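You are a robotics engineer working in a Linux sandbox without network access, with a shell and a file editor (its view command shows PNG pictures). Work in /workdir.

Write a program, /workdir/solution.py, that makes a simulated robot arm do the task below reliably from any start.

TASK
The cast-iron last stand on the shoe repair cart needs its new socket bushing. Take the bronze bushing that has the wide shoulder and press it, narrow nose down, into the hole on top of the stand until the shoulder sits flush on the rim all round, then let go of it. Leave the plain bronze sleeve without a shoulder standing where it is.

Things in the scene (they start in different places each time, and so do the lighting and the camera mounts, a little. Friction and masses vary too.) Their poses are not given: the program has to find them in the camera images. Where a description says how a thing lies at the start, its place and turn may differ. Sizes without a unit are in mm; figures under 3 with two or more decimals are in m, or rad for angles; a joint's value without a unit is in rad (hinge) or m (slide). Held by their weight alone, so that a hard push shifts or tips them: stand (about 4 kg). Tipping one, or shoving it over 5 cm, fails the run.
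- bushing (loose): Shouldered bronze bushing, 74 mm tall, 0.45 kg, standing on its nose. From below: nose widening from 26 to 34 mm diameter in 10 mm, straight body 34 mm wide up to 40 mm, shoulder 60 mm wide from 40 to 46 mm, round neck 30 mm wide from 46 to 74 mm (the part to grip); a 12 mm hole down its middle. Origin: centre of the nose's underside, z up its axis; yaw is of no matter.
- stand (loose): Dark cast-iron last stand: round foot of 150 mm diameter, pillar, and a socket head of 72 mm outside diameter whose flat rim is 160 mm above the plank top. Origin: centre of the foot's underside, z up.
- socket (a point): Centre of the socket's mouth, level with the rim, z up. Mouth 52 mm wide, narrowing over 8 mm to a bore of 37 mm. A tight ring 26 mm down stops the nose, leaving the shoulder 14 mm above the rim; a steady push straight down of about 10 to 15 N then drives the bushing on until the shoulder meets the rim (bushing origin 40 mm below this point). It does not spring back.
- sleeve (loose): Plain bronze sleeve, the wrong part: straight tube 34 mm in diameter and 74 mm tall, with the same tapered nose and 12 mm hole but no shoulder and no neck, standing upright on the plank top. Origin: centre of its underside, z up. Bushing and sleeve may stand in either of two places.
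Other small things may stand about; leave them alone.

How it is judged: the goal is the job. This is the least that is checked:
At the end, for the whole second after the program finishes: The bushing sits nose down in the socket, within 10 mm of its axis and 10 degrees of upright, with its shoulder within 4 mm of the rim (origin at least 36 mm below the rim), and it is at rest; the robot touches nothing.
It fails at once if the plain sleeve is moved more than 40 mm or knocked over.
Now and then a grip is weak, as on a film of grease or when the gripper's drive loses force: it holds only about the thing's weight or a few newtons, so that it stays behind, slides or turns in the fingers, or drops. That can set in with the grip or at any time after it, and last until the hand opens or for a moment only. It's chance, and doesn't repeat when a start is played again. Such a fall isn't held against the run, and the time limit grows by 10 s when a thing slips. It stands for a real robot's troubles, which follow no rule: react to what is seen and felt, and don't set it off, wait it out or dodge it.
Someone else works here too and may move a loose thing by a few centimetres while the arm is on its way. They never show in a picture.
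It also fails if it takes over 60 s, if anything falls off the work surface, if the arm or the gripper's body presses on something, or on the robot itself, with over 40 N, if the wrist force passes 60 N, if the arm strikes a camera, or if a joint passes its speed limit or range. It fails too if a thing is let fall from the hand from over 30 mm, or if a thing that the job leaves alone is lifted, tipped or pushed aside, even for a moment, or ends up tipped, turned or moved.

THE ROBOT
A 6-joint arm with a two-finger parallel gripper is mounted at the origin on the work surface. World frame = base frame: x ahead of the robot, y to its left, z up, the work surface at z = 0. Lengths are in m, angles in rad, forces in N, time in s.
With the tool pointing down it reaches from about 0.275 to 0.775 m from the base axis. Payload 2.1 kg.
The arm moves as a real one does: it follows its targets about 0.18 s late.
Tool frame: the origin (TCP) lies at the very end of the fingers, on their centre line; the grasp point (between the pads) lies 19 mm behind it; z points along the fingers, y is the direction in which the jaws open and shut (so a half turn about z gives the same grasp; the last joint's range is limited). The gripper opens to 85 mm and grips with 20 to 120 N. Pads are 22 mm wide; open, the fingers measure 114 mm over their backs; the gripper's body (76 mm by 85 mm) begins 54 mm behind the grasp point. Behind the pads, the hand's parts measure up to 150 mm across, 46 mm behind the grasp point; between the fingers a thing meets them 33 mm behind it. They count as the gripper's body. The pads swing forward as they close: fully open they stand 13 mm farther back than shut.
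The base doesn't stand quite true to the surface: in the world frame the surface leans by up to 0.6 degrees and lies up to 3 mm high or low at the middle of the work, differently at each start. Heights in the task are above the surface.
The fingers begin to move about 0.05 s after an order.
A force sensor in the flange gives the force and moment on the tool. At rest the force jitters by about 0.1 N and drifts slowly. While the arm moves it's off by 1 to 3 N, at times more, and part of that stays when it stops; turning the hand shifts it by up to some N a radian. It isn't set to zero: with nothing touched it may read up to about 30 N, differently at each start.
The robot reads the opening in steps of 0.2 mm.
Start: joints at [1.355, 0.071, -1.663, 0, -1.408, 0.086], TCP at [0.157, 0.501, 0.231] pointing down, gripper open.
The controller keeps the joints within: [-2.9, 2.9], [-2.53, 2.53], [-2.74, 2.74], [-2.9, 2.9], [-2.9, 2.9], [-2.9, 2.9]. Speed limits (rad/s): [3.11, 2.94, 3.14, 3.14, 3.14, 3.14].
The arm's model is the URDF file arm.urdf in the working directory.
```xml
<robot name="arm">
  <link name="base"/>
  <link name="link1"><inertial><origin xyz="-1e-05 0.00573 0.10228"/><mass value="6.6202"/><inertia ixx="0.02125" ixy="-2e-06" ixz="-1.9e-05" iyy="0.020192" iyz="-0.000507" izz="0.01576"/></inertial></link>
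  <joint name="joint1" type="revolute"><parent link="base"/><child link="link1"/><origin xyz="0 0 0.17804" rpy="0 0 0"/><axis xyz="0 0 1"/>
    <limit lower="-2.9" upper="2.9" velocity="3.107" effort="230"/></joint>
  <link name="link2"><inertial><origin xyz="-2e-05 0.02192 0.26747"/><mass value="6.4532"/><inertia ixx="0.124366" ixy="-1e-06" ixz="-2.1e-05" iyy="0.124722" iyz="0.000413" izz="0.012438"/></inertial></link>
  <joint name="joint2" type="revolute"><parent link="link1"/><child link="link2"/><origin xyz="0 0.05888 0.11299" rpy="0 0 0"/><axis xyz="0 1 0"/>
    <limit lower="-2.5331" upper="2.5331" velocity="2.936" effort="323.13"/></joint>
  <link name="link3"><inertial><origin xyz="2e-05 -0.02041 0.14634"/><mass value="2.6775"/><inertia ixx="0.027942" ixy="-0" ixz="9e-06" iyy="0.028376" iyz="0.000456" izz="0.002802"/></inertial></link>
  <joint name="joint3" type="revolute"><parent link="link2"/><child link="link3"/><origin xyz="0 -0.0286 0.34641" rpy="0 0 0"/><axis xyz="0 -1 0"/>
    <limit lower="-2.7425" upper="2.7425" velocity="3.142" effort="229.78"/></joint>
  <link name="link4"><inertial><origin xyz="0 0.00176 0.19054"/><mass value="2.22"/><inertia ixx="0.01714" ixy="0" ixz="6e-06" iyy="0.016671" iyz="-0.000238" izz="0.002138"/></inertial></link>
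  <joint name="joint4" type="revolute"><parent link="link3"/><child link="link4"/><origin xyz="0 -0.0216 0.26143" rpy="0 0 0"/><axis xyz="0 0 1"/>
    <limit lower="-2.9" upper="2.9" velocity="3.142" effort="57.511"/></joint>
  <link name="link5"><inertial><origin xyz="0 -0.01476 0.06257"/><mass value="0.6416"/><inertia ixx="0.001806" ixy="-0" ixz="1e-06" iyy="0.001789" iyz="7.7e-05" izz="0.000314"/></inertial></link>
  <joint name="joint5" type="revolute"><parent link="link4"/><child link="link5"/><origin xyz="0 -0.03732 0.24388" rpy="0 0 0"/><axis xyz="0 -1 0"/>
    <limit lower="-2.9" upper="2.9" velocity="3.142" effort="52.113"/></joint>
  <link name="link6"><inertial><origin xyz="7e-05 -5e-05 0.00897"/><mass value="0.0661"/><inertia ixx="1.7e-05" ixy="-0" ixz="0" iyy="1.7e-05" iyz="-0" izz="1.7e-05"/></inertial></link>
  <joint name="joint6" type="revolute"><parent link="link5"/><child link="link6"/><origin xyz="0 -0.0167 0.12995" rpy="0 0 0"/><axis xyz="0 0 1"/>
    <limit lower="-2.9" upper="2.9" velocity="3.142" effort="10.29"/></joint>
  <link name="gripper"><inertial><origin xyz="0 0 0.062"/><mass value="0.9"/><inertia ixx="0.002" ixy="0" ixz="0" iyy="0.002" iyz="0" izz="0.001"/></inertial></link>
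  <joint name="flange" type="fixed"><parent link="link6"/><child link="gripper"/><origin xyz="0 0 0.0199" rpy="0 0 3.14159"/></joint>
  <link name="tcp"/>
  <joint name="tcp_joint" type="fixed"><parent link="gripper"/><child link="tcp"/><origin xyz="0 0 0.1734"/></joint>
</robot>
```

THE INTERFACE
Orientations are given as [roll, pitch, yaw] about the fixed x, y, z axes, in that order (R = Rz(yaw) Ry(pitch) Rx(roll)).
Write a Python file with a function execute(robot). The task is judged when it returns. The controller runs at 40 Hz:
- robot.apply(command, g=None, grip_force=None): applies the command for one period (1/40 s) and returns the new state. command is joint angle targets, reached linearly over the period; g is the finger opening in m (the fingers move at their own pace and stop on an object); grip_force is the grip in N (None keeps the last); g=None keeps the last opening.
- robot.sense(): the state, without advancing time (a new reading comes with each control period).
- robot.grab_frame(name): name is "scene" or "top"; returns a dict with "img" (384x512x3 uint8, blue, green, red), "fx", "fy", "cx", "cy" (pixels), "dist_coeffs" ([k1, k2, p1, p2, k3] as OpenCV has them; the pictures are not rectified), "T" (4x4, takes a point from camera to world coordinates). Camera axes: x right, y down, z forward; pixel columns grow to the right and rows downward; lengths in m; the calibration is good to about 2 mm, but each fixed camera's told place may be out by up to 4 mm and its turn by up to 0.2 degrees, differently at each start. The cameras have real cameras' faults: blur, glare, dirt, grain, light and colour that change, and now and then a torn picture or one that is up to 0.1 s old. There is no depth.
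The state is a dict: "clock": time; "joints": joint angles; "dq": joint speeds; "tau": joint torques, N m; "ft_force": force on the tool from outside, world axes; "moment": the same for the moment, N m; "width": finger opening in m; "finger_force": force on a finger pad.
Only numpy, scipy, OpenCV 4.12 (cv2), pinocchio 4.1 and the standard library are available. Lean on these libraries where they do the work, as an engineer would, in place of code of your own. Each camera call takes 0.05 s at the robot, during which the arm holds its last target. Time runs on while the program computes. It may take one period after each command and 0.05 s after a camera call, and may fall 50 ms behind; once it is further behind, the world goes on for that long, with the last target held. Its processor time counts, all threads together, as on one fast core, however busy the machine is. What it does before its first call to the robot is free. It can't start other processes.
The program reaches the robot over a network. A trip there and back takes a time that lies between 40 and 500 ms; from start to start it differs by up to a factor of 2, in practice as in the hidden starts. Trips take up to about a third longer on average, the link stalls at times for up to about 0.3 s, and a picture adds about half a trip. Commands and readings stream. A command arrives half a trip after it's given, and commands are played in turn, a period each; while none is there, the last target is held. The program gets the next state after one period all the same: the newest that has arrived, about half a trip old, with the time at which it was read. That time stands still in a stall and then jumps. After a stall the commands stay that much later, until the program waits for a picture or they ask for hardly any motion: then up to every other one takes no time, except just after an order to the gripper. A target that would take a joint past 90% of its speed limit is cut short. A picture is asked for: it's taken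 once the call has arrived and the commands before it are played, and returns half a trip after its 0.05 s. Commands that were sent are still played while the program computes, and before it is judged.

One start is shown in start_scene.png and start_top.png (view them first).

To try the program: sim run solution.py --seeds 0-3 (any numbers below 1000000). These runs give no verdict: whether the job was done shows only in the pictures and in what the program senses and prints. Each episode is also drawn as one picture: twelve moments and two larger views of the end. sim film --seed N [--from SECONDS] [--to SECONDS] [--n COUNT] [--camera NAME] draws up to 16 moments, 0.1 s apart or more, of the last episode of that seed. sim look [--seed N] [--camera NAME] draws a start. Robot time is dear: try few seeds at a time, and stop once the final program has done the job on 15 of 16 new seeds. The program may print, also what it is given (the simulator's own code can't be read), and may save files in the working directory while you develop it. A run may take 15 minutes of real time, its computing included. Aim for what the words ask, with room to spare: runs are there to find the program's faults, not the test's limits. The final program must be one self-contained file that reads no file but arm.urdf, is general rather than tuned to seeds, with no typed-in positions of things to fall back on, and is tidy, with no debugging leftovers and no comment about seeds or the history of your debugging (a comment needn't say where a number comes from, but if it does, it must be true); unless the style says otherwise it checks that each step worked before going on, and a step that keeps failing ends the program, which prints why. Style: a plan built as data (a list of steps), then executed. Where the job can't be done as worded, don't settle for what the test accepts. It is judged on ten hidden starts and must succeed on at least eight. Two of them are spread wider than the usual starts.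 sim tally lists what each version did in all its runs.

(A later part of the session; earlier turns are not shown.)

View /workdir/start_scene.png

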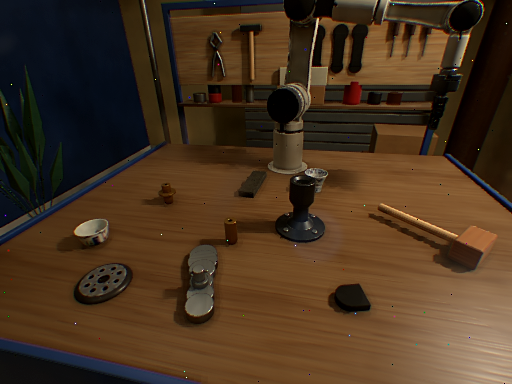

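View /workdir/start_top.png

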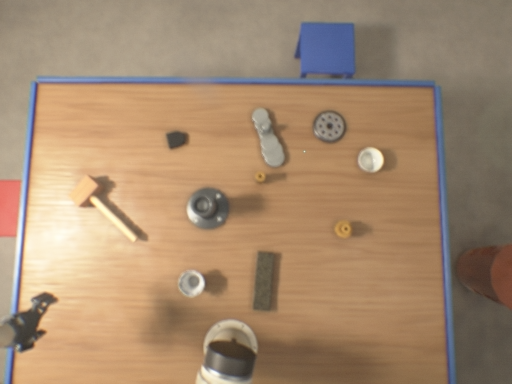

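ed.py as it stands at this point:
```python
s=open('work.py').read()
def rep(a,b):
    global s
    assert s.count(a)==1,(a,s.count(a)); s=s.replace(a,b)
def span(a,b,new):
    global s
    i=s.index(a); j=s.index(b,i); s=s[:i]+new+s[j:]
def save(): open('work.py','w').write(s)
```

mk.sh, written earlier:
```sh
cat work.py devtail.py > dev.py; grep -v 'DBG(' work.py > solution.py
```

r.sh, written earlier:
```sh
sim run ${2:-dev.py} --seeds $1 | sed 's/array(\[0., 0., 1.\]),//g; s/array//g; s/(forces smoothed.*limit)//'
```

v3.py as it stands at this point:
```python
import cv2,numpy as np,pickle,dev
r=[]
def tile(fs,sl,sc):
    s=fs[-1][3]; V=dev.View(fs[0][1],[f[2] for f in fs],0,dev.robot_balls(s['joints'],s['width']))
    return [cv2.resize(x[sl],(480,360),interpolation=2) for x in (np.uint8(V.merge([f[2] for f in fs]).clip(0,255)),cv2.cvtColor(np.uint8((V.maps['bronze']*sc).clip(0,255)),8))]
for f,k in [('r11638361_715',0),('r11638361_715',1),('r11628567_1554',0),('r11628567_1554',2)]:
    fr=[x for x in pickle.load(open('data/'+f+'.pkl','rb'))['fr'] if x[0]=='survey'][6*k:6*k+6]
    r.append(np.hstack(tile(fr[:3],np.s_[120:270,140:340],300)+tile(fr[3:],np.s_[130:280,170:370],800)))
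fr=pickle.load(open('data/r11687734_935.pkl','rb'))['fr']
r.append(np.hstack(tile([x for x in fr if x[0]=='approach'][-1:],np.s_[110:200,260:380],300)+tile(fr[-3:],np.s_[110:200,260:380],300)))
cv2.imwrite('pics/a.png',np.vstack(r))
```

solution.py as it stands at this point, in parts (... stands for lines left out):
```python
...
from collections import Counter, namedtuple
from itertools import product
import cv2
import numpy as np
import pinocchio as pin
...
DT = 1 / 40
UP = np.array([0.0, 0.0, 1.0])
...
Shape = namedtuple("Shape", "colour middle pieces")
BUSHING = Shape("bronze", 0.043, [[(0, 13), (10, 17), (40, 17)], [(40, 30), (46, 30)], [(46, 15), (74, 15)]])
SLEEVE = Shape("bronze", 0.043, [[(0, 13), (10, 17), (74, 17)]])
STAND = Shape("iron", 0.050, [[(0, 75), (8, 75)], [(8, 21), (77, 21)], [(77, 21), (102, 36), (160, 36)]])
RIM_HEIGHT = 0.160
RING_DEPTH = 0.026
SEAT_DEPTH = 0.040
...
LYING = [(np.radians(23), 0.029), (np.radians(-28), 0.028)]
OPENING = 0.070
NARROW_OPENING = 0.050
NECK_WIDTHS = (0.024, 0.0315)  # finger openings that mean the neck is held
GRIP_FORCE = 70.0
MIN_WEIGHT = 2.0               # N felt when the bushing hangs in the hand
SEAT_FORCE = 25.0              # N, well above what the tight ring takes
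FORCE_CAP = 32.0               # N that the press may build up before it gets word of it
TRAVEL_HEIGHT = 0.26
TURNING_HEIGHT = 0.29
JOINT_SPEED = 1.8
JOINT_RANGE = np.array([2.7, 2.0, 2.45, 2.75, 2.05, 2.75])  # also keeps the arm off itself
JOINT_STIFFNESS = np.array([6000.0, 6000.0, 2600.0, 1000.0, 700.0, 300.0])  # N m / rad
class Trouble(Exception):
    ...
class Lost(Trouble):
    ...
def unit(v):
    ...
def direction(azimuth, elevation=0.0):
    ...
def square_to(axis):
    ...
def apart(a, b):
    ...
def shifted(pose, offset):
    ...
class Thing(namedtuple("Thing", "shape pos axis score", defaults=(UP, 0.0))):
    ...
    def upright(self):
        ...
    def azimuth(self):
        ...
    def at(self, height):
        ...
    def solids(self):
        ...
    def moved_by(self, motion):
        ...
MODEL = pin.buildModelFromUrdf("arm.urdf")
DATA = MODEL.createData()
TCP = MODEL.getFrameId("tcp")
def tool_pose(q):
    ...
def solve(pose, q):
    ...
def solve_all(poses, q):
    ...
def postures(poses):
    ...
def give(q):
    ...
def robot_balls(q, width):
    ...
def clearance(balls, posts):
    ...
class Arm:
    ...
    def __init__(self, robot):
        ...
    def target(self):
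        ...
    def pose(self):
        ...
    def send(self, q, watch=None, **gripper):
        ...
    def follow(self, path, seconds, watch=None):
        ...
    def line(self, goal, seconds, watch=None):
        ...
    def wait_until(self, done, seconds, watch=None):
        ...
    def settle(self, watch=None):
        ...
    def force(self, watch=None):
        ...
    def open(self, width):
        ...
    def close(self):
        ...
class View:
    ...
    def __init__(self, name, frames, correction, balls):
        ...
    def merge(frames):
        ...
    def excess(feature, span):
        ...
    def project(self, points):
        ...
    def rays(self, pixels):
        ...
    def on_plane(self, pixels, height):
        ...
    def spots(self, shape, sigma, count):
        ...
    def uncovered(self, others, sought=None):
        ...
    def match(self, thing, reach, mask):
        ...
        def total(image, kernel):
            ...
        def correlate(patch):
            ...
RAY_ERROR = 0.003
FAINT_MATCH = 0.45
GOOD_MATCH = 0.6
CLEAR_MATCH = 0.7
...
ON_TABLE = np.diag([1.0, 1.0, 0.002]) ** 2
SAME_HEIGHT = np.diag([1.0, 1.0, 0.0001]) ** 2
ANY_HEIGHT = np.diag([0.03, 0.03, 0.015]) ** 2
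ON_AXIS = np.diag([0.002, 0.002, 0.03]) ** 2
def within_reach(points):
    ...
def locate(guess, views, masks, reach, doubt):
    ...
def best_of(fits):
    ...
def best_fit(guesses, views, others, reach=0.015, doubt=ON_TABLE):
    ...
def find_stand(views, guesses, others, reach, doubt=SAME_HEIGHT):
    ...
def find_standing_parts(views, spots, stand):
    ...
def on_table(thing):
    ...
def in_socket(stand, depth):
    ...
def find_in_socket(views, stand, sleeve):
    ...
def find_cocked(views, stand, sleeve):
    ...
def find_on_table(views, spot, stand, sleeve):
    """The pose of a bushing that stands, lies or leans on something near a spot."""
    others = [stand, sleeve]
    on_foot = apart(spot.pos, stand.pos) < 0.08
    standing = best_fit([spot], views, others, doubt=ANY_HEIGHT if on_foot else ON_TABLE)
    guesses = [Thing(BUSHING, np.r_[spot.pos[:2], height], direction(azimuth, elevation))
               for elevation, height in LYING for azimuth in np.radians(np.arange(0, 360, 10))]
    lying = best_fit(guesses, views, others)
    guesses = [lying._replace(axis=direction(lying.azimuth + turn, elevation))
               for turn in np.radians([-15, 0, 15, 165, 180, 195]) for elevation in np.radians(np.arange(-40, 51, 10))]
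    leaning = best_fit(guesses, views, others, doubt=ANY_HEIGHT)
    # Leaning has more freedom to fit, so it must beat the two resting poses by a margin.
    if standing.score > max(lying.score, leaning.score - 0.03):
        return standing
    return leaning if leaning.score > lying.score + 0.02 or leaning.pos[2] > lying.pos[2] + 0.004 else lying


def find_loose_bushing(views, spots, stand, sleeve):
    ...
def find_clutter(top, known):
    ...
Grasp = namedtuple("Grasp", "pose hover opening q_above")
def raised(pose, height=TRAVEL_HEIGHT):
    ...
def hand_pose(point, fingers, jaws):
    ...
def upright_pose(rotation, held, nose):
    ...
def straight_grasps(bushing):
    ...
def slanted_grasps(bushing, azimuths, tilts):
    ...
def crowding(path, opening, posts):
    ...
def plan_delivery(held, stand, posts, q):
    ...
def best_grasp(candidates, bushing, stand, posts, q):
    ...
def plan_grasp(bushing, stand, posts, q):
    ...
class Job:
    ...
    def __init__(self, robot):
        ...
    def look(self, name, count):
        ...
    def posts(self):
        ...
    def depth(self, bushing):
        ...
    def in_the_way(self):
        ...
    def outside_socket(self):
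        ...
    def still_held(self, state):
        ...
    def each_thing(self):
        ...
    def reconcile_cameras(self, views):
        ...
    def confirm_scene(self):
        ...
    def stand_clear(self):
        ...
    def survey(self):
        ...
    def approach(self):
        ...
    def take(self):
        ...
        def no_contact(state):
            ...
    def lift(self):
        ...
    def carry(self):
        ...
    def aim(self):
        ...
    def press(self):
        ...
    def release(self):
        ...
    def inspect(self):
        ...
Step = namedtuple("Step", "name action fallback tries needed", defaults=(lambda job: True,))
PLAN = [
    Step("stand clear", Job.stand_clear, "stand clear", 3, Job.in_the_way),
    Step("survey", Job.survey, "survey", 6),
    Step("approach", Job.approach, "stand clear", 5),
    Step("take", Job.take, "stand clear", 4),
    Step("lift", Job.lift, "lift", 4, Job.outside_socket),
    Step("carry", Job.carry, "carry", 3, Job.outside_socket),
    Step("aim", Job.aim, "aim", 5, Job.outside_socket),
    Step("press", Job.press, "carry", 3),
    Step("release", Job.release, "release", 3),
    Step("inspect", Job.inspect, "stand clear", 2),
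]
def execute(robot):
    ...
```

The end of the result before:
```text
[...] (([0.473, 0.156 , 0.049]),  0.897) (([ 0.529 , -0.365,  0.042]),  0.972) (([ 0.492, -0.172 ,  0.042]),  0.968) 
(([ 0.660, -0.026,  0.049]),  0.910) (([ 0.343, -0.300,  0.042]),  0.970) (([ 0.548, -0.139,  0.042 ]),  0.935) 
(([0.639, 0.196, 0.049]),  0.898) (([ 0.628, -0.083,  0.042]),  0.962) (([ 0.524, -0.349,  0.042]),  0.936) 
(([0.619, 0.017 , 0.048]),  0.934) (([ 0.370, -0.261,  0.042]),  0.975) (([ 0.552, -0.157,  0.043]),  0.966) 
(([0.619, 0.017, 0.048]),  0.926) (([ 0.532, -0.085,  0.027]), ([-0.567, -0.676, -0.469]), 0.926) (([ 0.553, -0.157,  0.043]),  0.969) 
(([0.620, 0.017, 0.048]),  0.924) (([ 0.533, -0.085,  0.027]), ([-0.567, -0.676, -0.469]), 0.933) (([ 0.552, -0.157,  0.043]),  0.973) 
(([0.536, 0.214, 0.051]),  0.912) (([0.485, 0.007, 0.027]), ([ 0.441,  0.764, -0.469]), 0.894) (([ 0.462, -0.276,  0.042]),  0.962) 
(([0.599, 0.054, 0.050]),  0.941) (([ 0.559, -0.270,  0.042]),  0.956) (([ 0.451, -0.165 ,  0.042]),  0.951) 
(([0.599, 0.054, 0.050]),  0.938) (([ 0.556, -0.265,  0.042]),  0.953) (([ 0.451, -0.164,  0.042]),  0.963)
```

```bash
cd /workdir; python3 - <<'E'
from ed import *
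rep("lying = best_fit(guesses, views, others)","lying = best_fit(guesses, views, others, 0.03)")
save()
E
sh mk.sh; f() { grep -v "confirm s\|fallen" | sed 's/{.scene.*//' | sed -E 's/([0-9]\.[0-9]{4})[0-9]+/\1/g'; }; sh r.sh 17 drop.py | f; sh r.sh 21 | f; sh r.sh 23 | f
```

```bash
cd /workdir; sed -n '/^# --* the steps/,$p' solution.py; wc -l solution.py; awk 'length>120' solution.py
```

```text
seed 17: ran (37.13 s, 1.63 s of it while the program computed)
  peaks : {'wrist_N': 32.24, 'joint_speed': 0.56}
  printed:
    1.9 survey (([0.5141, 0.1033, 0.049 ]),  0.9278) (([ 0.4374, -0.0475,  0.0418]),  0.9689) (([ 0.5395, -0.376 ,  0.0411]),  0.9468) 
    1.9 grasp [ 0.4374 -0.0475  0.0508] [-0. -0. -1.] [-0. -1.  0.] 0.07 [-0.005  -0.1899 -1.8557  0.     -1.4757 -0.005 ]
    5.1 confirm bushing 0.9042 0.9217 [-0.      0.0002  0.    ]
    7.9 weight 5.0511 69.2275
    INJECT drop at [0.4741 0.0231 0.2541]
    10.4 s, aim: the bushing slipped out of the fingers
    16.1 loose 0.7306 0.7965 [0.0092 0.0066 0.129 ] [-0.2868  0.4967  0.8192] [0.52, 0.5, 0.46, 0.45, 0.51, 0.54, 0.69, 0.59]
    16.9 survey (([0.5137, 0.103 , 0.049 ]),  0.8932) (([0.522 , 0.1086, 0.178 ]), ([-0.2868,  0.4967,  0.8192]), 0.7964) (([ 0.5387, -0.3768,  0.0407]),  0.9506) 
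    16.9 grasp [0.5179 0.1157 0.1882] [ 0.25  -0.433 -0.866] [0.866 0.5   0.   ] 0.07 [ 0.6637  0.0272 -1.7907 -0.524  -1.4262 -1.3263]
    19.9 confirm bushing 0.8047 0.8242 [-0.0006  0.0004  0.    ]
    22.7 weight 4.6139 68.6829
    26.0 aim [0.5148 0.1022 0.049 ] 0.8465 [-0.0023  0.0055  0.0029] 0.8802 [ 0.1294 -0.2241  0.9659] 0.9369
    32.9 seated 0.031 [-5.3153 -3.4658 33.6093] [ 0.0064 -0.     -0.0434] 7
    35.7 inspect 0.0025 0.8706 [-0.     -0.0006  0.1155] [0.5153 0.1021 0.049 ]
    The bushing is seated and released.
    data/r11687734_1139.pkl
seed 17 drawn, picture: /workdir/pics/film_38_17.png
1 run
seed 21: ran (21.14 s, 0.37 s of it while the program computed)
  peaks : {'wrist_N': 31.41, 'joint_speed': 0.54}
  printed:
    1.7 survey (([0.5477, 0.057 , 0.0511]),  0.9371) (([ 0.581 , -0.1285,  0.0444]),  0.9743) (([ 0.5431, -0.2836,  0.0445]),  0.9567) 
    1.7 grasp [ 0.581  -0.1285  0.0534] [-0. -0. -1.] [-0. -1.  0.] 0.07 [-0.1413  0.2622 -1.3925 -0.     -1.4869 -0.1413]
    4.8 confirm bushing 0.9411 0.9449 [-0.0005  0.0001  0.    ]
    7.4 weight 4.9101 68.9745
    11.0 aim [0.5487 0.0547 0.0511] 0.8738 [ 0.0001  0.0023 -0.0101] 0.5011 [-0.342  -0.      0.9397] 0.5295
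    17.2 seated 0.0397 [-6.1194 -0.9604 34.2493] [-0.0003  0.     -0.0521] 0
    19.8 inspect 0.014 0.45 [0.    0.    0.127] [0.5475 0.0545 0.0511]
    The camera's view of the socket is unclear; going by the depth felt in the press.
    The bushing is seated and released.
    data/r11638361_654.pkl
seed 21 drawn, picture: /workdir/pics/film_39_21.png
1 run
seed 23: ran (33.93 s, 0.72 s of it while the program computed)
  peaks : {'wrist_N': 40.07, 'joint_speed': 0.57}; upsets: ['bushing was moved 27 mm at 4.1 s']
  printed:
    2.3 survey (([0.5956, 0.2172, 0.0503]),  0.8885) (([ 0.5969, -0.249 ,  0.0432]),  0.9232) (([ 0.5096, -0.1665,  0.0419]),  0.9498) 
    2.3 grasp [ 0.5969 -0.249   0.0522] [-0. -0. -1.] [-0. -1.  0.] 0.07 [-0.3251  0.4173 -1.2019  0.     -1.5224 -0.3251]
    5.8 confirm bushing 0.6966 0.7279 [ 0.0255  0.0178 -0.    ]
    6.9 confirm bushing 0.6966 0.7265 [ 0.0248  0.0177 -0.    ]
    6.9 s, approach: the bushing is not seen where it was
    12.3 survey (([0.5954, 0.217 , 0.0503]),  0.8865) (([ 0.6184, -0.2316,  0.0425]),  0.9294) (([ 0.5096, -0.1669,  0.0422]),  0.9374) 
    12.3 grasp [ 0.6184 -0.2316  0.0515] [-0. -0. -1.] [-0. -1.  0.] 0.07 [-0.2895  0.4601 -1.1467  0.     -1.5348 -0.2895]
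    15.3 confirm bushing 0.7154 0.7676 [-0.0039 -0.0025  0.    ]
    18.2 weight 4.0185 69.1376
    22.4 aim [0.595  0.2152 0.0503] 0.7875 [-0.0016 -0.0015  0.0044] 0.8699 [-0.0872 -0.      0.9962] 0.8818
    29.2 seated 0.0387 [-11.3364  -2.0854  39.693 ] [-0.0035  0.     -0.0517] 0
    32.5 inspect 0.0014 0.8544 [-0.0001 -0.0003  0.1144] [0.5942 0.2152 0.0503]
    The bushing is seated and released.
    data/r11628567_941.pkl
seed 23 drawn, picture: /workdir/pics/film_40_23.png
1 run
```

```text
# ----------------------------------------------------------------- the steps

class Job:
    """What is known of the scene, and one method for each step of the plan."""

    def __init__(self, robot):
        self.arm = Arm(robot)
        self.home = self.arm.q.copy()
        self.corrections = {"scene": np.zeros(3), "top": np.zeros(3)}
        self.stand = self.sleeve = self.bushing = None
        self.clutter = []
        self.surveyed = None       # the scene camera's view at the last survey
        self.resurveyed = False
        self.scene_steady = False  # the last two surveys agreed
        self.touched = False       # from then on the bushing need not be standing
        self.felt_depth = 0.0      # how deep the nose was when the last press ended
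        self.grasp = None
        self.empty = None          # the force reading with the hand empty
        self.held = None           # the bushing in the tool frame

    def look(self, name, count):
        frames = [self.arm.robot.grab_frame(name) for _ in range(count)]
        return View(name, frames, self.corrections[name], robot_balls(self.arm.q, self.arm.state["width"]))

    def posts(self):
        stand, sleeve = self.stand.pos[:2], self.sleeve.pos[:2]
        return np.array([(0, 0, 0.1, 0.15), (*stand, 0.036, RIM_HEIGHT), (*stand, 0.075, 0.008),
                         (*sleeve, 0.019, 0.076), *self.clutter])

    def depth(self, bushing):
        """How far the nose is below the rim."""
        return self.stand.at(RIM_HEIGHT)[2] - bushing.at(0)[2]

    def in_the_way(self):
        return self.grasp is not None

    def outside_socket(self):
        return not self.bushing.upright or apart(self.bushing.pos, self.stand.pos) > 0.015

    def still_held(self, state):
        if state["width"] < NECK_WIDTHS[0] - 0.008:
            raise Lost("the bushing slipped out of the fingers")

    def each_thing(self):
        """(name, thing, the other things) for bushing, sleeve and stand."""
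        things = {"bushing": self.bushing, "sleeve": self.sleeve, "stand": self.stand}
        return [(name, thing, [t for t in things.values() if t is not thing]) for name, thing in things.items()]

    def reconcile_cameras(self, views):
        """Shift each camera so that its rays meet the parts where both together place them."""
        for view in views:
            misses = []
            for _, thing, others in self.each_thing():
                found = view.match(thing, 0.015, view.uncovered(others, thing))
                if found and found[0] > GOOD_MATCH:
                    offset, ray = thing.pos - view.eye, found[1]
                    misses.append(offset - ray * (ray @ offset))
            if misses:
                self.corrections[view.name] = np.mean(misses, axis=0)
                view.eye = view.eye + self.corrections[view.name]

    def confirm_scene(self):
        """Check with the scene camera that nothing near the hand was moved since the survey."""
        for frames in (1, 3):
            view, doubts = self.look("scene", frames), []
            for name, thing, others in self.each_thing():
                if apart(thing.pos, self.bushing.pos) > 0.2:
                    continue
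                then, now = (best_fit([thing], [v], others, 0.02) for v in (self.surveyed, view))
                if then.score < GOOD_MATCH or now.score == 0:  # hidden: only another survey can tell
                    if name == "bushing" and not self.resurveyed:
                        doubts.append(name)
                elif now.score < 0.7 * then.score or apart(now.pos, then.pos) > (0.007 if name == "bushing" else 0.01):
                    doubts.append(name)
            if not doubts or self.scene_steady:
                return
        raise Trouble(f"the {doubts[0]} is not seen where it was")

    def stand_clear(self):
        """Open the hand and swing the arm to the nearer side, out of the cameras' way."""
        arm = self.arm
        arm.open(self.grasp.opening)
        if arm.target.translation[2] < TRAVEL_HEIGHT - 0.005:
            arm.line(shifted(arm.target, -0.03 * arm.target.rotation[:, 2]), 0.4)
            arm.line(raised(arm.target), 0.7)
        aside = np.r_[np.copysign(1.25, arm.target.translation[1]), self.home[1:]]
        if np.isinf(crowding(np.linspace(arm.q, aside, 12), self.grasp.opening, self.posts() + (0, 0, 0.01, 0.04))):
            arm.line(shifted(arm.target, 0.08 * UP), 0.6)
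        arm.follow([aside], 0.8)
        arm.settle()
        self.grasp = None

    def survey(self):
        """Find stand, bushing and sleeve with both cameras."""
        scene, top = views = [self.look("scene", 3), self.look("top", 3)]
        before = (self.stand, self.bushing, self.sleeve)
        spots = top.spots(BUSHING, 3, 6)
        spots += [s for s in scene.spots(BUSHING, 3, 4) if all(apart(s.pos, t.pos) > 0.02 for t in spots)]
        if self.surveyed is None:
            self.stand = find_stand(views, top.spots(STAND, 10, 8), [], 0.04, ON_TABLE)
        else:
            self.stand = find_stand(views, [self.stand], [], 0.08)
        if self.touched:
            nearby = [s._replace(shape=SLEEVE) for s in spots if apart(s.pos, self.sleeve.pos) < 0.08]
            self.sleeve = best_of(best_fit([guess], views, [self.stand]) for guess in [self.sleeve, *nearby])
            self.bushing = find_loose_bushing(views, spots, self.stand, self.sleeve)
            self.stand = find_stand(views, [self.stand], [self.bushing], 0.015)
        else:
            self.bushing, self.sleeve = find_standing_parts(views, spots, self.stand)
        if self.surveyed is None:
            self.reconcile_cameras(views)
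        else:
            after = (self.stand, self.bushing, self.sleeve)
            self.resurveyed = True
            self.scene_steady = all(apart(a.pos, b.pos) < 0.006 for a, b in zip(before, after))
        self.surveyed = scene
        self.clutter = find_clutter(top, [self.stand, self.bushing, self.sleeve])

    def approach(self):
        arm = self.arm
        self.grasp = plan_grasp(self.bushing, self.stand, self.posts(), arm.q)
        arm.send(arm.q, g=self.grasp.opening)
        arm.follow([self.grasp.q_above], 1.0)
        arm.line(self.grasp.hover, 0.9)
        arm.settle()
        self.confirm_scene()

    def take(self):
        arm = self.arm
        self.empty, self.touched = arm.force(), True

        def no_contact(state):
            if np.linalg.norm(state["ft_force"] - self.empty) > 12:
                raise Trouble("the fingers met something on the way to the neck")

        arm.line(self.grasp.pose, 0.9, no_contact)
        arm.settle(no_contact)
        arm.close()
        width = arm.state["width"]
        if not NECK_WIDTHS[0] < width < NECK_WIDTHS[1]:
            raise Trouble(f"the fingers shut to {width * 1000:.0f} mm, which is not the neck")
        self.held = self.bushing._replace(shape=BUSHING).moved_by(self.grasp.pose.inverse())

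    def lift(self):
        """Take the bushing's weight, check that the grip bears it, and raise it."""
        arm = self.arm
        arm.line(shifted(arm.target, 0.008 * UP), 0.35, self.still_held)
        arm.settle(self.still_held)
        weight, squeeze = (self.empty - arm.force(self.still_held))[2], arm.state["finger_force"]
        if weight < MIN_WEIGHT or squeeze < 0.7 * GRIP_FORCE:
            raise Lost(f"the grip is weak: it squeezes with {squeeze:.0f} N and bears {weight:.1f} N")
        arm.line(raised(arm.target), 1.0, self.still_held)

    def carry(self):
        arm = self.arm
        bushing = self.held.moved_by(arm.target)
        if self.held.axis[2] > -0.99 and apart(bushing.pos, self.stand.pos) > 0.03:  # held at a slant
            q = plan_delivery(self.held, self.stand, self.posts(), arm.q)
            if q is None:
                raise Trouble("there is no way to turn the bushing upright over the stand")
            arm.follow([q], 2.0, self.still_held)
        goal = upright_pose(arm.target.rotation, self.held, self.stand.at(RIM_HEIGHT + 0.035))
        arm.line(goal, 0.5 + 2 * apart(goal.translation, arm.target.translation), self.still_held)

    def aim(self):
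        """Look at the stand and at how the bushing hangs in the hand, and line the two up."""
        arm = self.arm
        arm.settle(self.still_held)
        views = [self.look("scene", 3)]
        pose = arm.target
        self.stand = find_stand(views, [self.stand], [self.held.moved_by(pose)], 0.08)
        pads = pin.SE3(np.eye(3), np.array([0, 0, -0.010]))
        turns = [pose * pads * pin.SE3(pin.exp3(np.array([0, a, 0])), np.zeros(3)) * pads.inverse()
                 for a in np.radians(np.arange(-40, 41, 5))]
        expected = self.held.moved_by(pose)
        play = np.column_stack([0.004 * np.eye(3), 0.008 * pose.rotation[:, 0], 0.03 * expected.axis])
        seen, turned = (best_fit(guesses, views, [self.sleeve], 0.025, play @ play.T)
                        for guesses in ([expected], [self.held.moved_by(turn) for turn in turns]))
        # A turn towards the camera hardly changes the outline, so it takes stronger evidence.
        side_on = abs(pose.rotation[:, 1] @ unit(seen.pos - views[0].eye))
        if turned.score > seen.score + 0.07 - 0.05 * side_on:
            seen = turned
        if seen.score > CLEAR_MATCH:
            self.held = seen.moved_by(pose.inverse())
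        goal = upright_pose(pose.rotation, self.held, self.stand.at(RIM_HEIGHT + 0.008))
        if apart(goal.translation, pose.translation) > 0.01:
            arm.line(raised(goal, pose.translation[2]), 0.7, self.still_held)
        arm.line(goal, 0.6, self.still_held)

    def press(self):
        """Push down, yielding sideways, until the bushing stands firm against the seating force."""
        arm = self.arm
        zero = self.empty
        if self.outside_socket():
            arm.settle(self.still_held)
            zero = arm.force(self.still_held)
        start, target = arm.target, arm.target
        firm = caught = 0
        for _ in range(round(20 / DT)):
            force, pose = arm.state["ft_force"] - zero, arm.pose
            self.felt_depth = self.depth(self.held.moved_by(pose))
            in_mouth = self.felt_depth < 0.015
            firm = firm + 1 if force[2] > SEAT_FORCE and not in_mouth else 0
            if firm * DT > 0.25:
                return
            if caught * DT > 3 or pose.translation[2] < self.stand.at(RIM_HEIGHT - 0.01)[2]:
                break
            if in_mouth and force[2] > 6:
                caught += 1
            elif not firm:
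                # The arm is a spring: limiting how far the target leads it limits the force, whatever the delay.
                room = FORCE_CAP * give(arm.q) - (pose.translation[2] - target.translation[2])
                target = shifted(target, -UP * np.clip(room, 0.001 * DT, (0.015 if force[2] < 5 else 0.007) * DT))
            if in_mouth or force[2] < 18:
                push = force[:2] - np.clip(force[:2], -1.5, 1.5)
                target = shifted(target, np.r_[(0.0005 if in_mouth else 0.0003) * DT * push, 0])
            q = solve(target, arm.q)
            if q is None:
                break
            arm.send(q, self.still_held)
        arm.line(start, 1.0, self.still_held)
        raise Trouble("the bushing does not go down the socket")

    def release(self):
        arm = self.arm
        arm.line(pin.SE3(arm.target.rotation, arm.pose.translation), 0.3)
        arm.open(self.grasp.opening)
        arm.line(shifted(arm.target, 0.02 * UP - 0.06 * arm.target.rotation[:, 2]), 0.7)
        arm.settle()

    def inspect(self):
        views = [self.look("scene", 3)]
        self.stand = find_stand(views, [self.stand], [in_socket(self.stand, SEAT_DEPTH)], 0.03)
        seen = find_in_socket(views, self.stand, self.sleeve)
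        gap = SEAT_DEPTH - self.depth(seen)
        if seen.score < CLEAR_MATCH:
            print("The camera's view of the socket is unclear; going by the depth felt in the press.")
            gap = SEAT_DEPTH - self.felt_depth
        if gap > (SEAT_DEPTH - RING_DEPTH) / 2:
            raise Trouble(f"the shoulder stands {gap * 1000:.0f} mm above the rim")


# A step runs if `needed`. When it fails, the plan goes on from `fallback`, or from the top if the
# bushing is lost; when it has failed `tries` times, the program ends.
Step = namedtuple("Step", "name action fallback tries needed", defaults=(lambda job: True,))
PLAN = [
    Step("stand clear", Job.stand_clear, "stand clear", 3, Job.in_the_way),
    Step("survey", Job.survey, "survey", 6),
    Step("approach", Job.approach, "stand clear", 5),
    Step("take", Job.take, "stand clear", 4),
    Step("lift", Job.lift, "lift", 4, Job.outside_socket),
    Step("carry", Job.carry, "carry", 3, Job.outside_socket),
    Step("aim", Job.aim, "aim", 5, Job.outside_socket),
    Step("press", Job.press, "carry", 3),
    Step("release", Job.release, "release", 3),
    Step("inspect", Job.inspect, "stand clear", 2),
]


def execute(robot):
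    job, failures = Job(robot), Counter()
    names = [step.name for step in PLAN]
    index = 0
    while index < len(PLAN):
        step = PLAN[index]
        try:
            if step.needed(job):
                step.action(job)
            index += 1
        except Trouble as trouble:
            failures[step.name] += 1
            print(f"{robot.sense()['clock']:.1f} s, {step.name}: {trouble}")
            if failures[step.name] == step.tries:
                print(f"Stopped: '{step.name}' failed {step.tries} times; {trouble}.")
                return
            index = 0 if isinstance(trouble, Lost) else names.index(step.fallback)
    print("The bushing is seated and released.")
869 solution.py
```

```bash
cd /workdir; python3 - <<'E'
from ed import *
span("                if then.score < GOOD_MATCH or now.score == 0","        raise Trouble(f\"the {doubts[0]}",'''                shift = apart(now.pos, then.pos)
                if then.score < GOOD_MATCH or now.score == 0:  # hidden: only another survey can tell
                    doubtful = name == "bushing" and not self.resurveyed
                elif self.scene_steady:  # the last alarm came to nothing, so ask for clear evidence
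                    doubtful = now.score > CLEAR_MATCH and shift > 0.012
                else:
                    doubtful = now.score < 0.7 * then.score or shift > (0.007 if name == "bushing" else 0.01)
                if doubtful:
                    doubts.append(name)
            if not doubts:
                return
''')
rep('''    def approach(self):
''','''    def approach(self):
        """Bring the open hand to just short of the neck, and look again."""
''')
rep('''    def take(self):
''','''    def take(self):
        """Put the fingers round the neck and shut them."""
''')
rep('''    def carry(self):
''','''    def carry(self):
        """Bring the bushing, nose down, over the socket."""
''')
rep('''    def release(self):
''','''    def release(self):
        """Take the load off, open the hand and draw back."""
''')
rep('''    def inspect(self):
''','''    def inspect(self):
        """Check that the bushing is down on the rim and not still up on the tight ring."""
''')
save()
E
sh mk.sh; sh r.sh 100-107 solution.py
```

```text
seed 100: ran (24.6 s, 0.36 s of it while the program computed)
  peaks : {'wrist_N': 31.61, 'joint_speed': 0.57}
  printed:
    The bushing is seated and released.
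seed 101: ran (21.69 s, 0.34 s of it while the program computed)
  peaks : {'wrist_N': 34.0, 'joint_speed': 0.57}
  printed:
    The bushing is seated and released.
seed 102: ran (29.31 s, 0.55 s of it while the program computed)
  peaks : {'wrist_N': 33.41, 'joint_speed': 0.57}; upsets: ['bushing was moved 26 mm at 3.8 s']
  printed:
    5.5 s, approach: the bushing is not seen where it was
    The bushing is seated and released.
seed 103: ran (30.43 s, 0.54 s of it while the program computed)
  peaks : {'wrist_N': 32.63, 'joint_speed': 0.56}; upsets: ['bushing was moved 18 mm at 4.0 s']
  printed:
    6.2 s, approach: the bushing is not seen where it was
    The bushing is seated and released.
seed 104: ran (21.64 s, 0.34 s of it while the program computed)
  peaks : {'wrist_N': 33.3, 'joint_speed': 0.57}
  printed:
    The bushing is seated and released.
seed 105: ran (29.66 s, 0.51 s of it while the program computed)
  peaks : {'wrist_N': 35.81, 'joint_speed': 0.57}; upsets: ['bushing was moved 29 mm at 4.3 s']
  printed:
    5.8 s, approach: the bushing is not seen where it was
    The bushing is seated and released.
seed 106: ran (21.29 s, 0.34 s of it while the program computed)
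  peaks : {'wrist_N': 34.43, 'joint_speed': 0.56}
  printed:
    The bushing is seated and released.
seed 107: ran (23.9 s, 0.33 s of it while the program computed)
  peaks : {'wrist_N': 36.02, 'joint_speed': 0.55}
  printed:
    The bushing is seated and released.
seed 100 drawn, picture: /workdir/pics/film_48_100.png
seed 101 drawn, picture: /workdir/pics/film_48_101.png
seed 102 drawn, picture: /workdir/pics/film_48_102.png
seed 103 drawn, picture: /workdir/pics/film_48_103.png
seed 104 drawn, picture: /workdir/pics/film_48_104.png
seed 105 drawn, picture: /workdir/pics/film_48_105.png
seed 106 drawn, picture: /workdir/pics/film_48_106.png
seed 107 drawn, picture: /workdir/pics/film_48_107.png
8 run
```

```bash
cd /workdir; sh r.sh 108-115 solution.py | grep -v drawn; python3 - <<'E'
import cv2,glob,numpy as np
t=[]
for s in range(100,116):
    im=cv2.imread(glob.glob(f'pics/film_*_{s}.png')[0])[790:1070,660:1160].copy(); cv2.putText(im,str(s),(5,22),0,.7,(0,255,255),2); t.append(im)
cv2.imwrite('pics/a.png',np.vstack([np.hstack(t[i:i+4]) for i in range(0,16,4)]))
E
```

View /workdir/pics/a.png

```text
seed 108: ran (34.0 s, 0.51 s of it while the program computed)
  peaks : {'wrist_N': 34.69, 'joint_speed': 0.57}; upsets: ['bushing was moved 27 mm at 4.8 s']
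  printed:
    7.1 s, approach: the bushing is not seen where it was
    The bushing is seated and released.
seed 109: ran (24.06 s, 0.31 s of it while the program computed)
  peaks : {'wrist_N': 36.47, 'joint_speed': 0.56}
  printed:
    The bushing is seated and released.
seed 110: ran (21.72 s, 0.34 s of it while the program computed)
  peaks : {'wrist_N': 33.25, 'joint_speed': 0.56}
  printed:
    The bushing is seated and released.
seed 111: ran (20.92 s, 0.34 s of it while the program computed)
  peaks : {'wrist_N': 31.0, 'joint_speed': 0.56}
  printed:
    The bushing is seated and released.
seed 112: ran (23.4 s, 0.34 s of it while the program computed)
  peaks : {'wrist_N': 37.78, 'joint_speed': 0.56}
  printed:
    The bushing is seated and released.
seed 113: ran (23.32 s, 0.33 s of it while the program computed)
  peaks : {'wrist_N': 34.91, 'joint_speed': 0.57}
  printed:
    The bushing is seated and released.
seed 114: ran (21.42 s, 0.34 s of it while the program computed)
  peaks : {'wrist_N': 36.55, 'joint_speed': 0.56}
  printed:
    The bushing is seated and released.
seed 115: ran (25.47 s, 0.33 s of it while the program computed)
  peaks : {'wrist_N': 41.3, 'joint_speed': 0.57}
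  printed:
    The bushing is seated and released.
8 run
```

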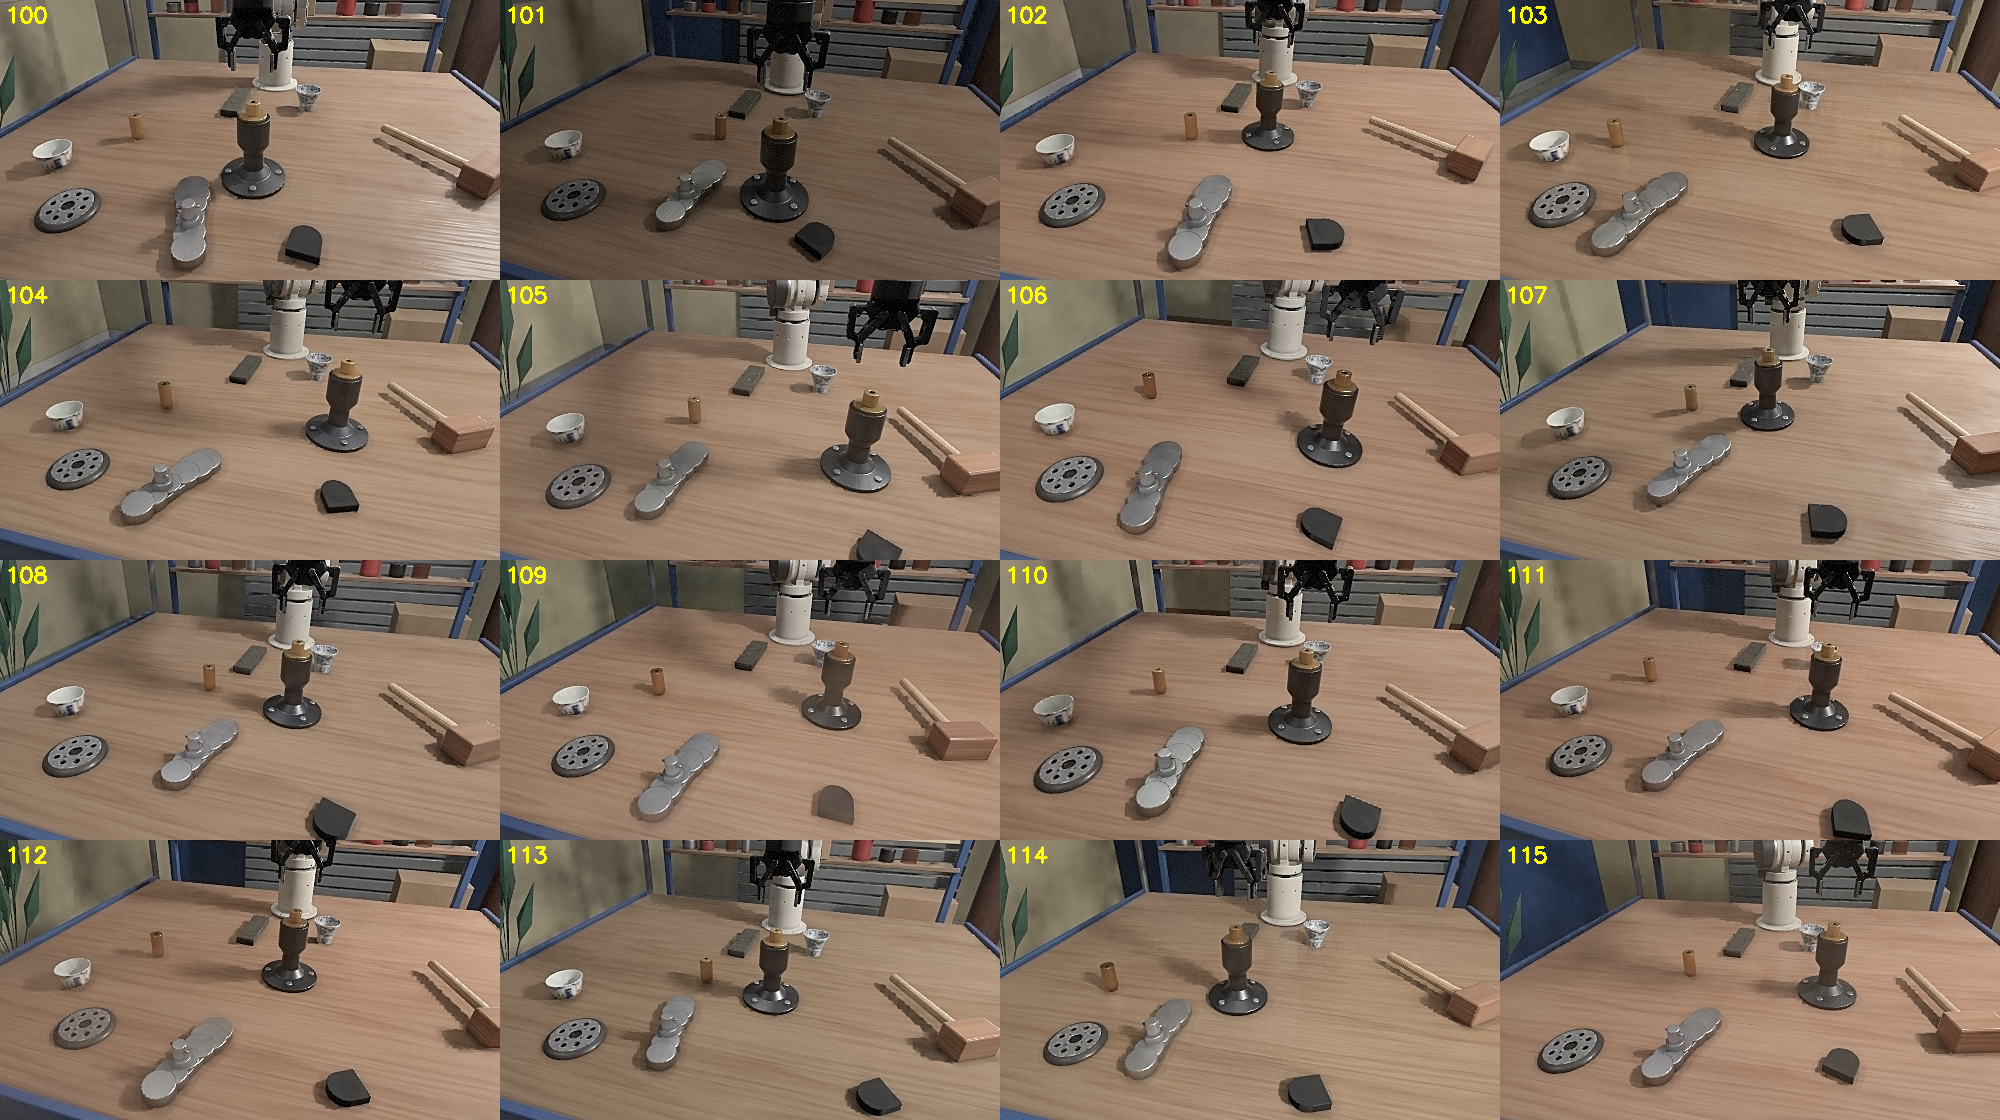

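```bash
cd /workdir; grep -n -i "DBG\|pickle\|open(\|seed\|^import\|^from" solution.py; sim tally; mkdir -p dev_files; mv data *.sh *.txt $(ls *.py | grep -v '^solution.py$') dev_files/; rm -rf __pycache__; ls
```

```text
6:from collections import Counter, namedtuple
7:from itertools import product
9:import cv2
10:import numpy as np
11:import pinocchio as pin
139:        seed = np.array([np.arctan2(y, x), 0.3, -1.6, roll, bend, 0])
140:        turn = tool_pose(seed).rotation.T @ poses[0].rotation
141:        seed[5] = np.arctan2(turn[1, 0] - turn[0, 1], turn[0, 0] + turn[1, 1])
142:        path = solve_all(poses, seed)
234:    def open(self, width):
678:        arm.open(self.grasp.opening)
827:        arm.open(self.grasp.opening)
version 1, grab.py: 3 runs, on seeds 0-2; peak wrist force 0 N, highest fall 0 mm, largest shift of a thing to be left alone 0 mm
version 2, grab.py: 9 runs, on seeds 3-11; peak wrist force 0 N, highest fall 0 mm, largest shift of a thing to be left alone 0 mm
version 3, exp.py: 1 runs, on seeds 1; peak wrist force 27 N, highest fall 0 mm, largest shift of a thing to be left alone 0 mm
version 4, dev.py: 6 runs, on seeds 4-9; peak wrist force 41 N, highest fall 0 mm, largest shift of a thing to be left alone 0 mm
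version 5, drop.py: 4 runs, on seeds 12-15; peak wrist force 51 N, highest fall 176 mm, largest shift of a thing to be left alone 0 mm
version 6, drop.py: 5 runs, on seeds 16-20; peak wrist force 38 N, highest fall 144 mm, largest shift of a thing to be left alone 0 mm
version 7, drop.py: 1 runs, on seeds 17; peak wrist force 14 N, highest fall 33 mm, largest shift of a thing to be left alone 0 mm
version 8, dev.py: 8 runs, on seeds 21-28; peak wrist force 39 N, highest fall 0 mm, largest shift of a thing to be left alone 0 mm
version 9, drop.py: 1 runs, on seeds 17; peak wrist force 32 N, highest fall 34 mm, largest shift of a thing to be left alone 0 mm
version 10, dev.py: 2 runs, on seeds 21,23; peak wrist force 40 N, highest fall 0 mm, largest shift of a thing to be left alone 0 mm
version 11, solution.py as it stands: 16 runs, on seeds 100-115; peak wrist force 41 N, highest fall 0 mm, largest shift of a thing to be left alone 0 mm
arm.urdf
dev_files
pics
solution.py
start_scene.png
start_top.png
```

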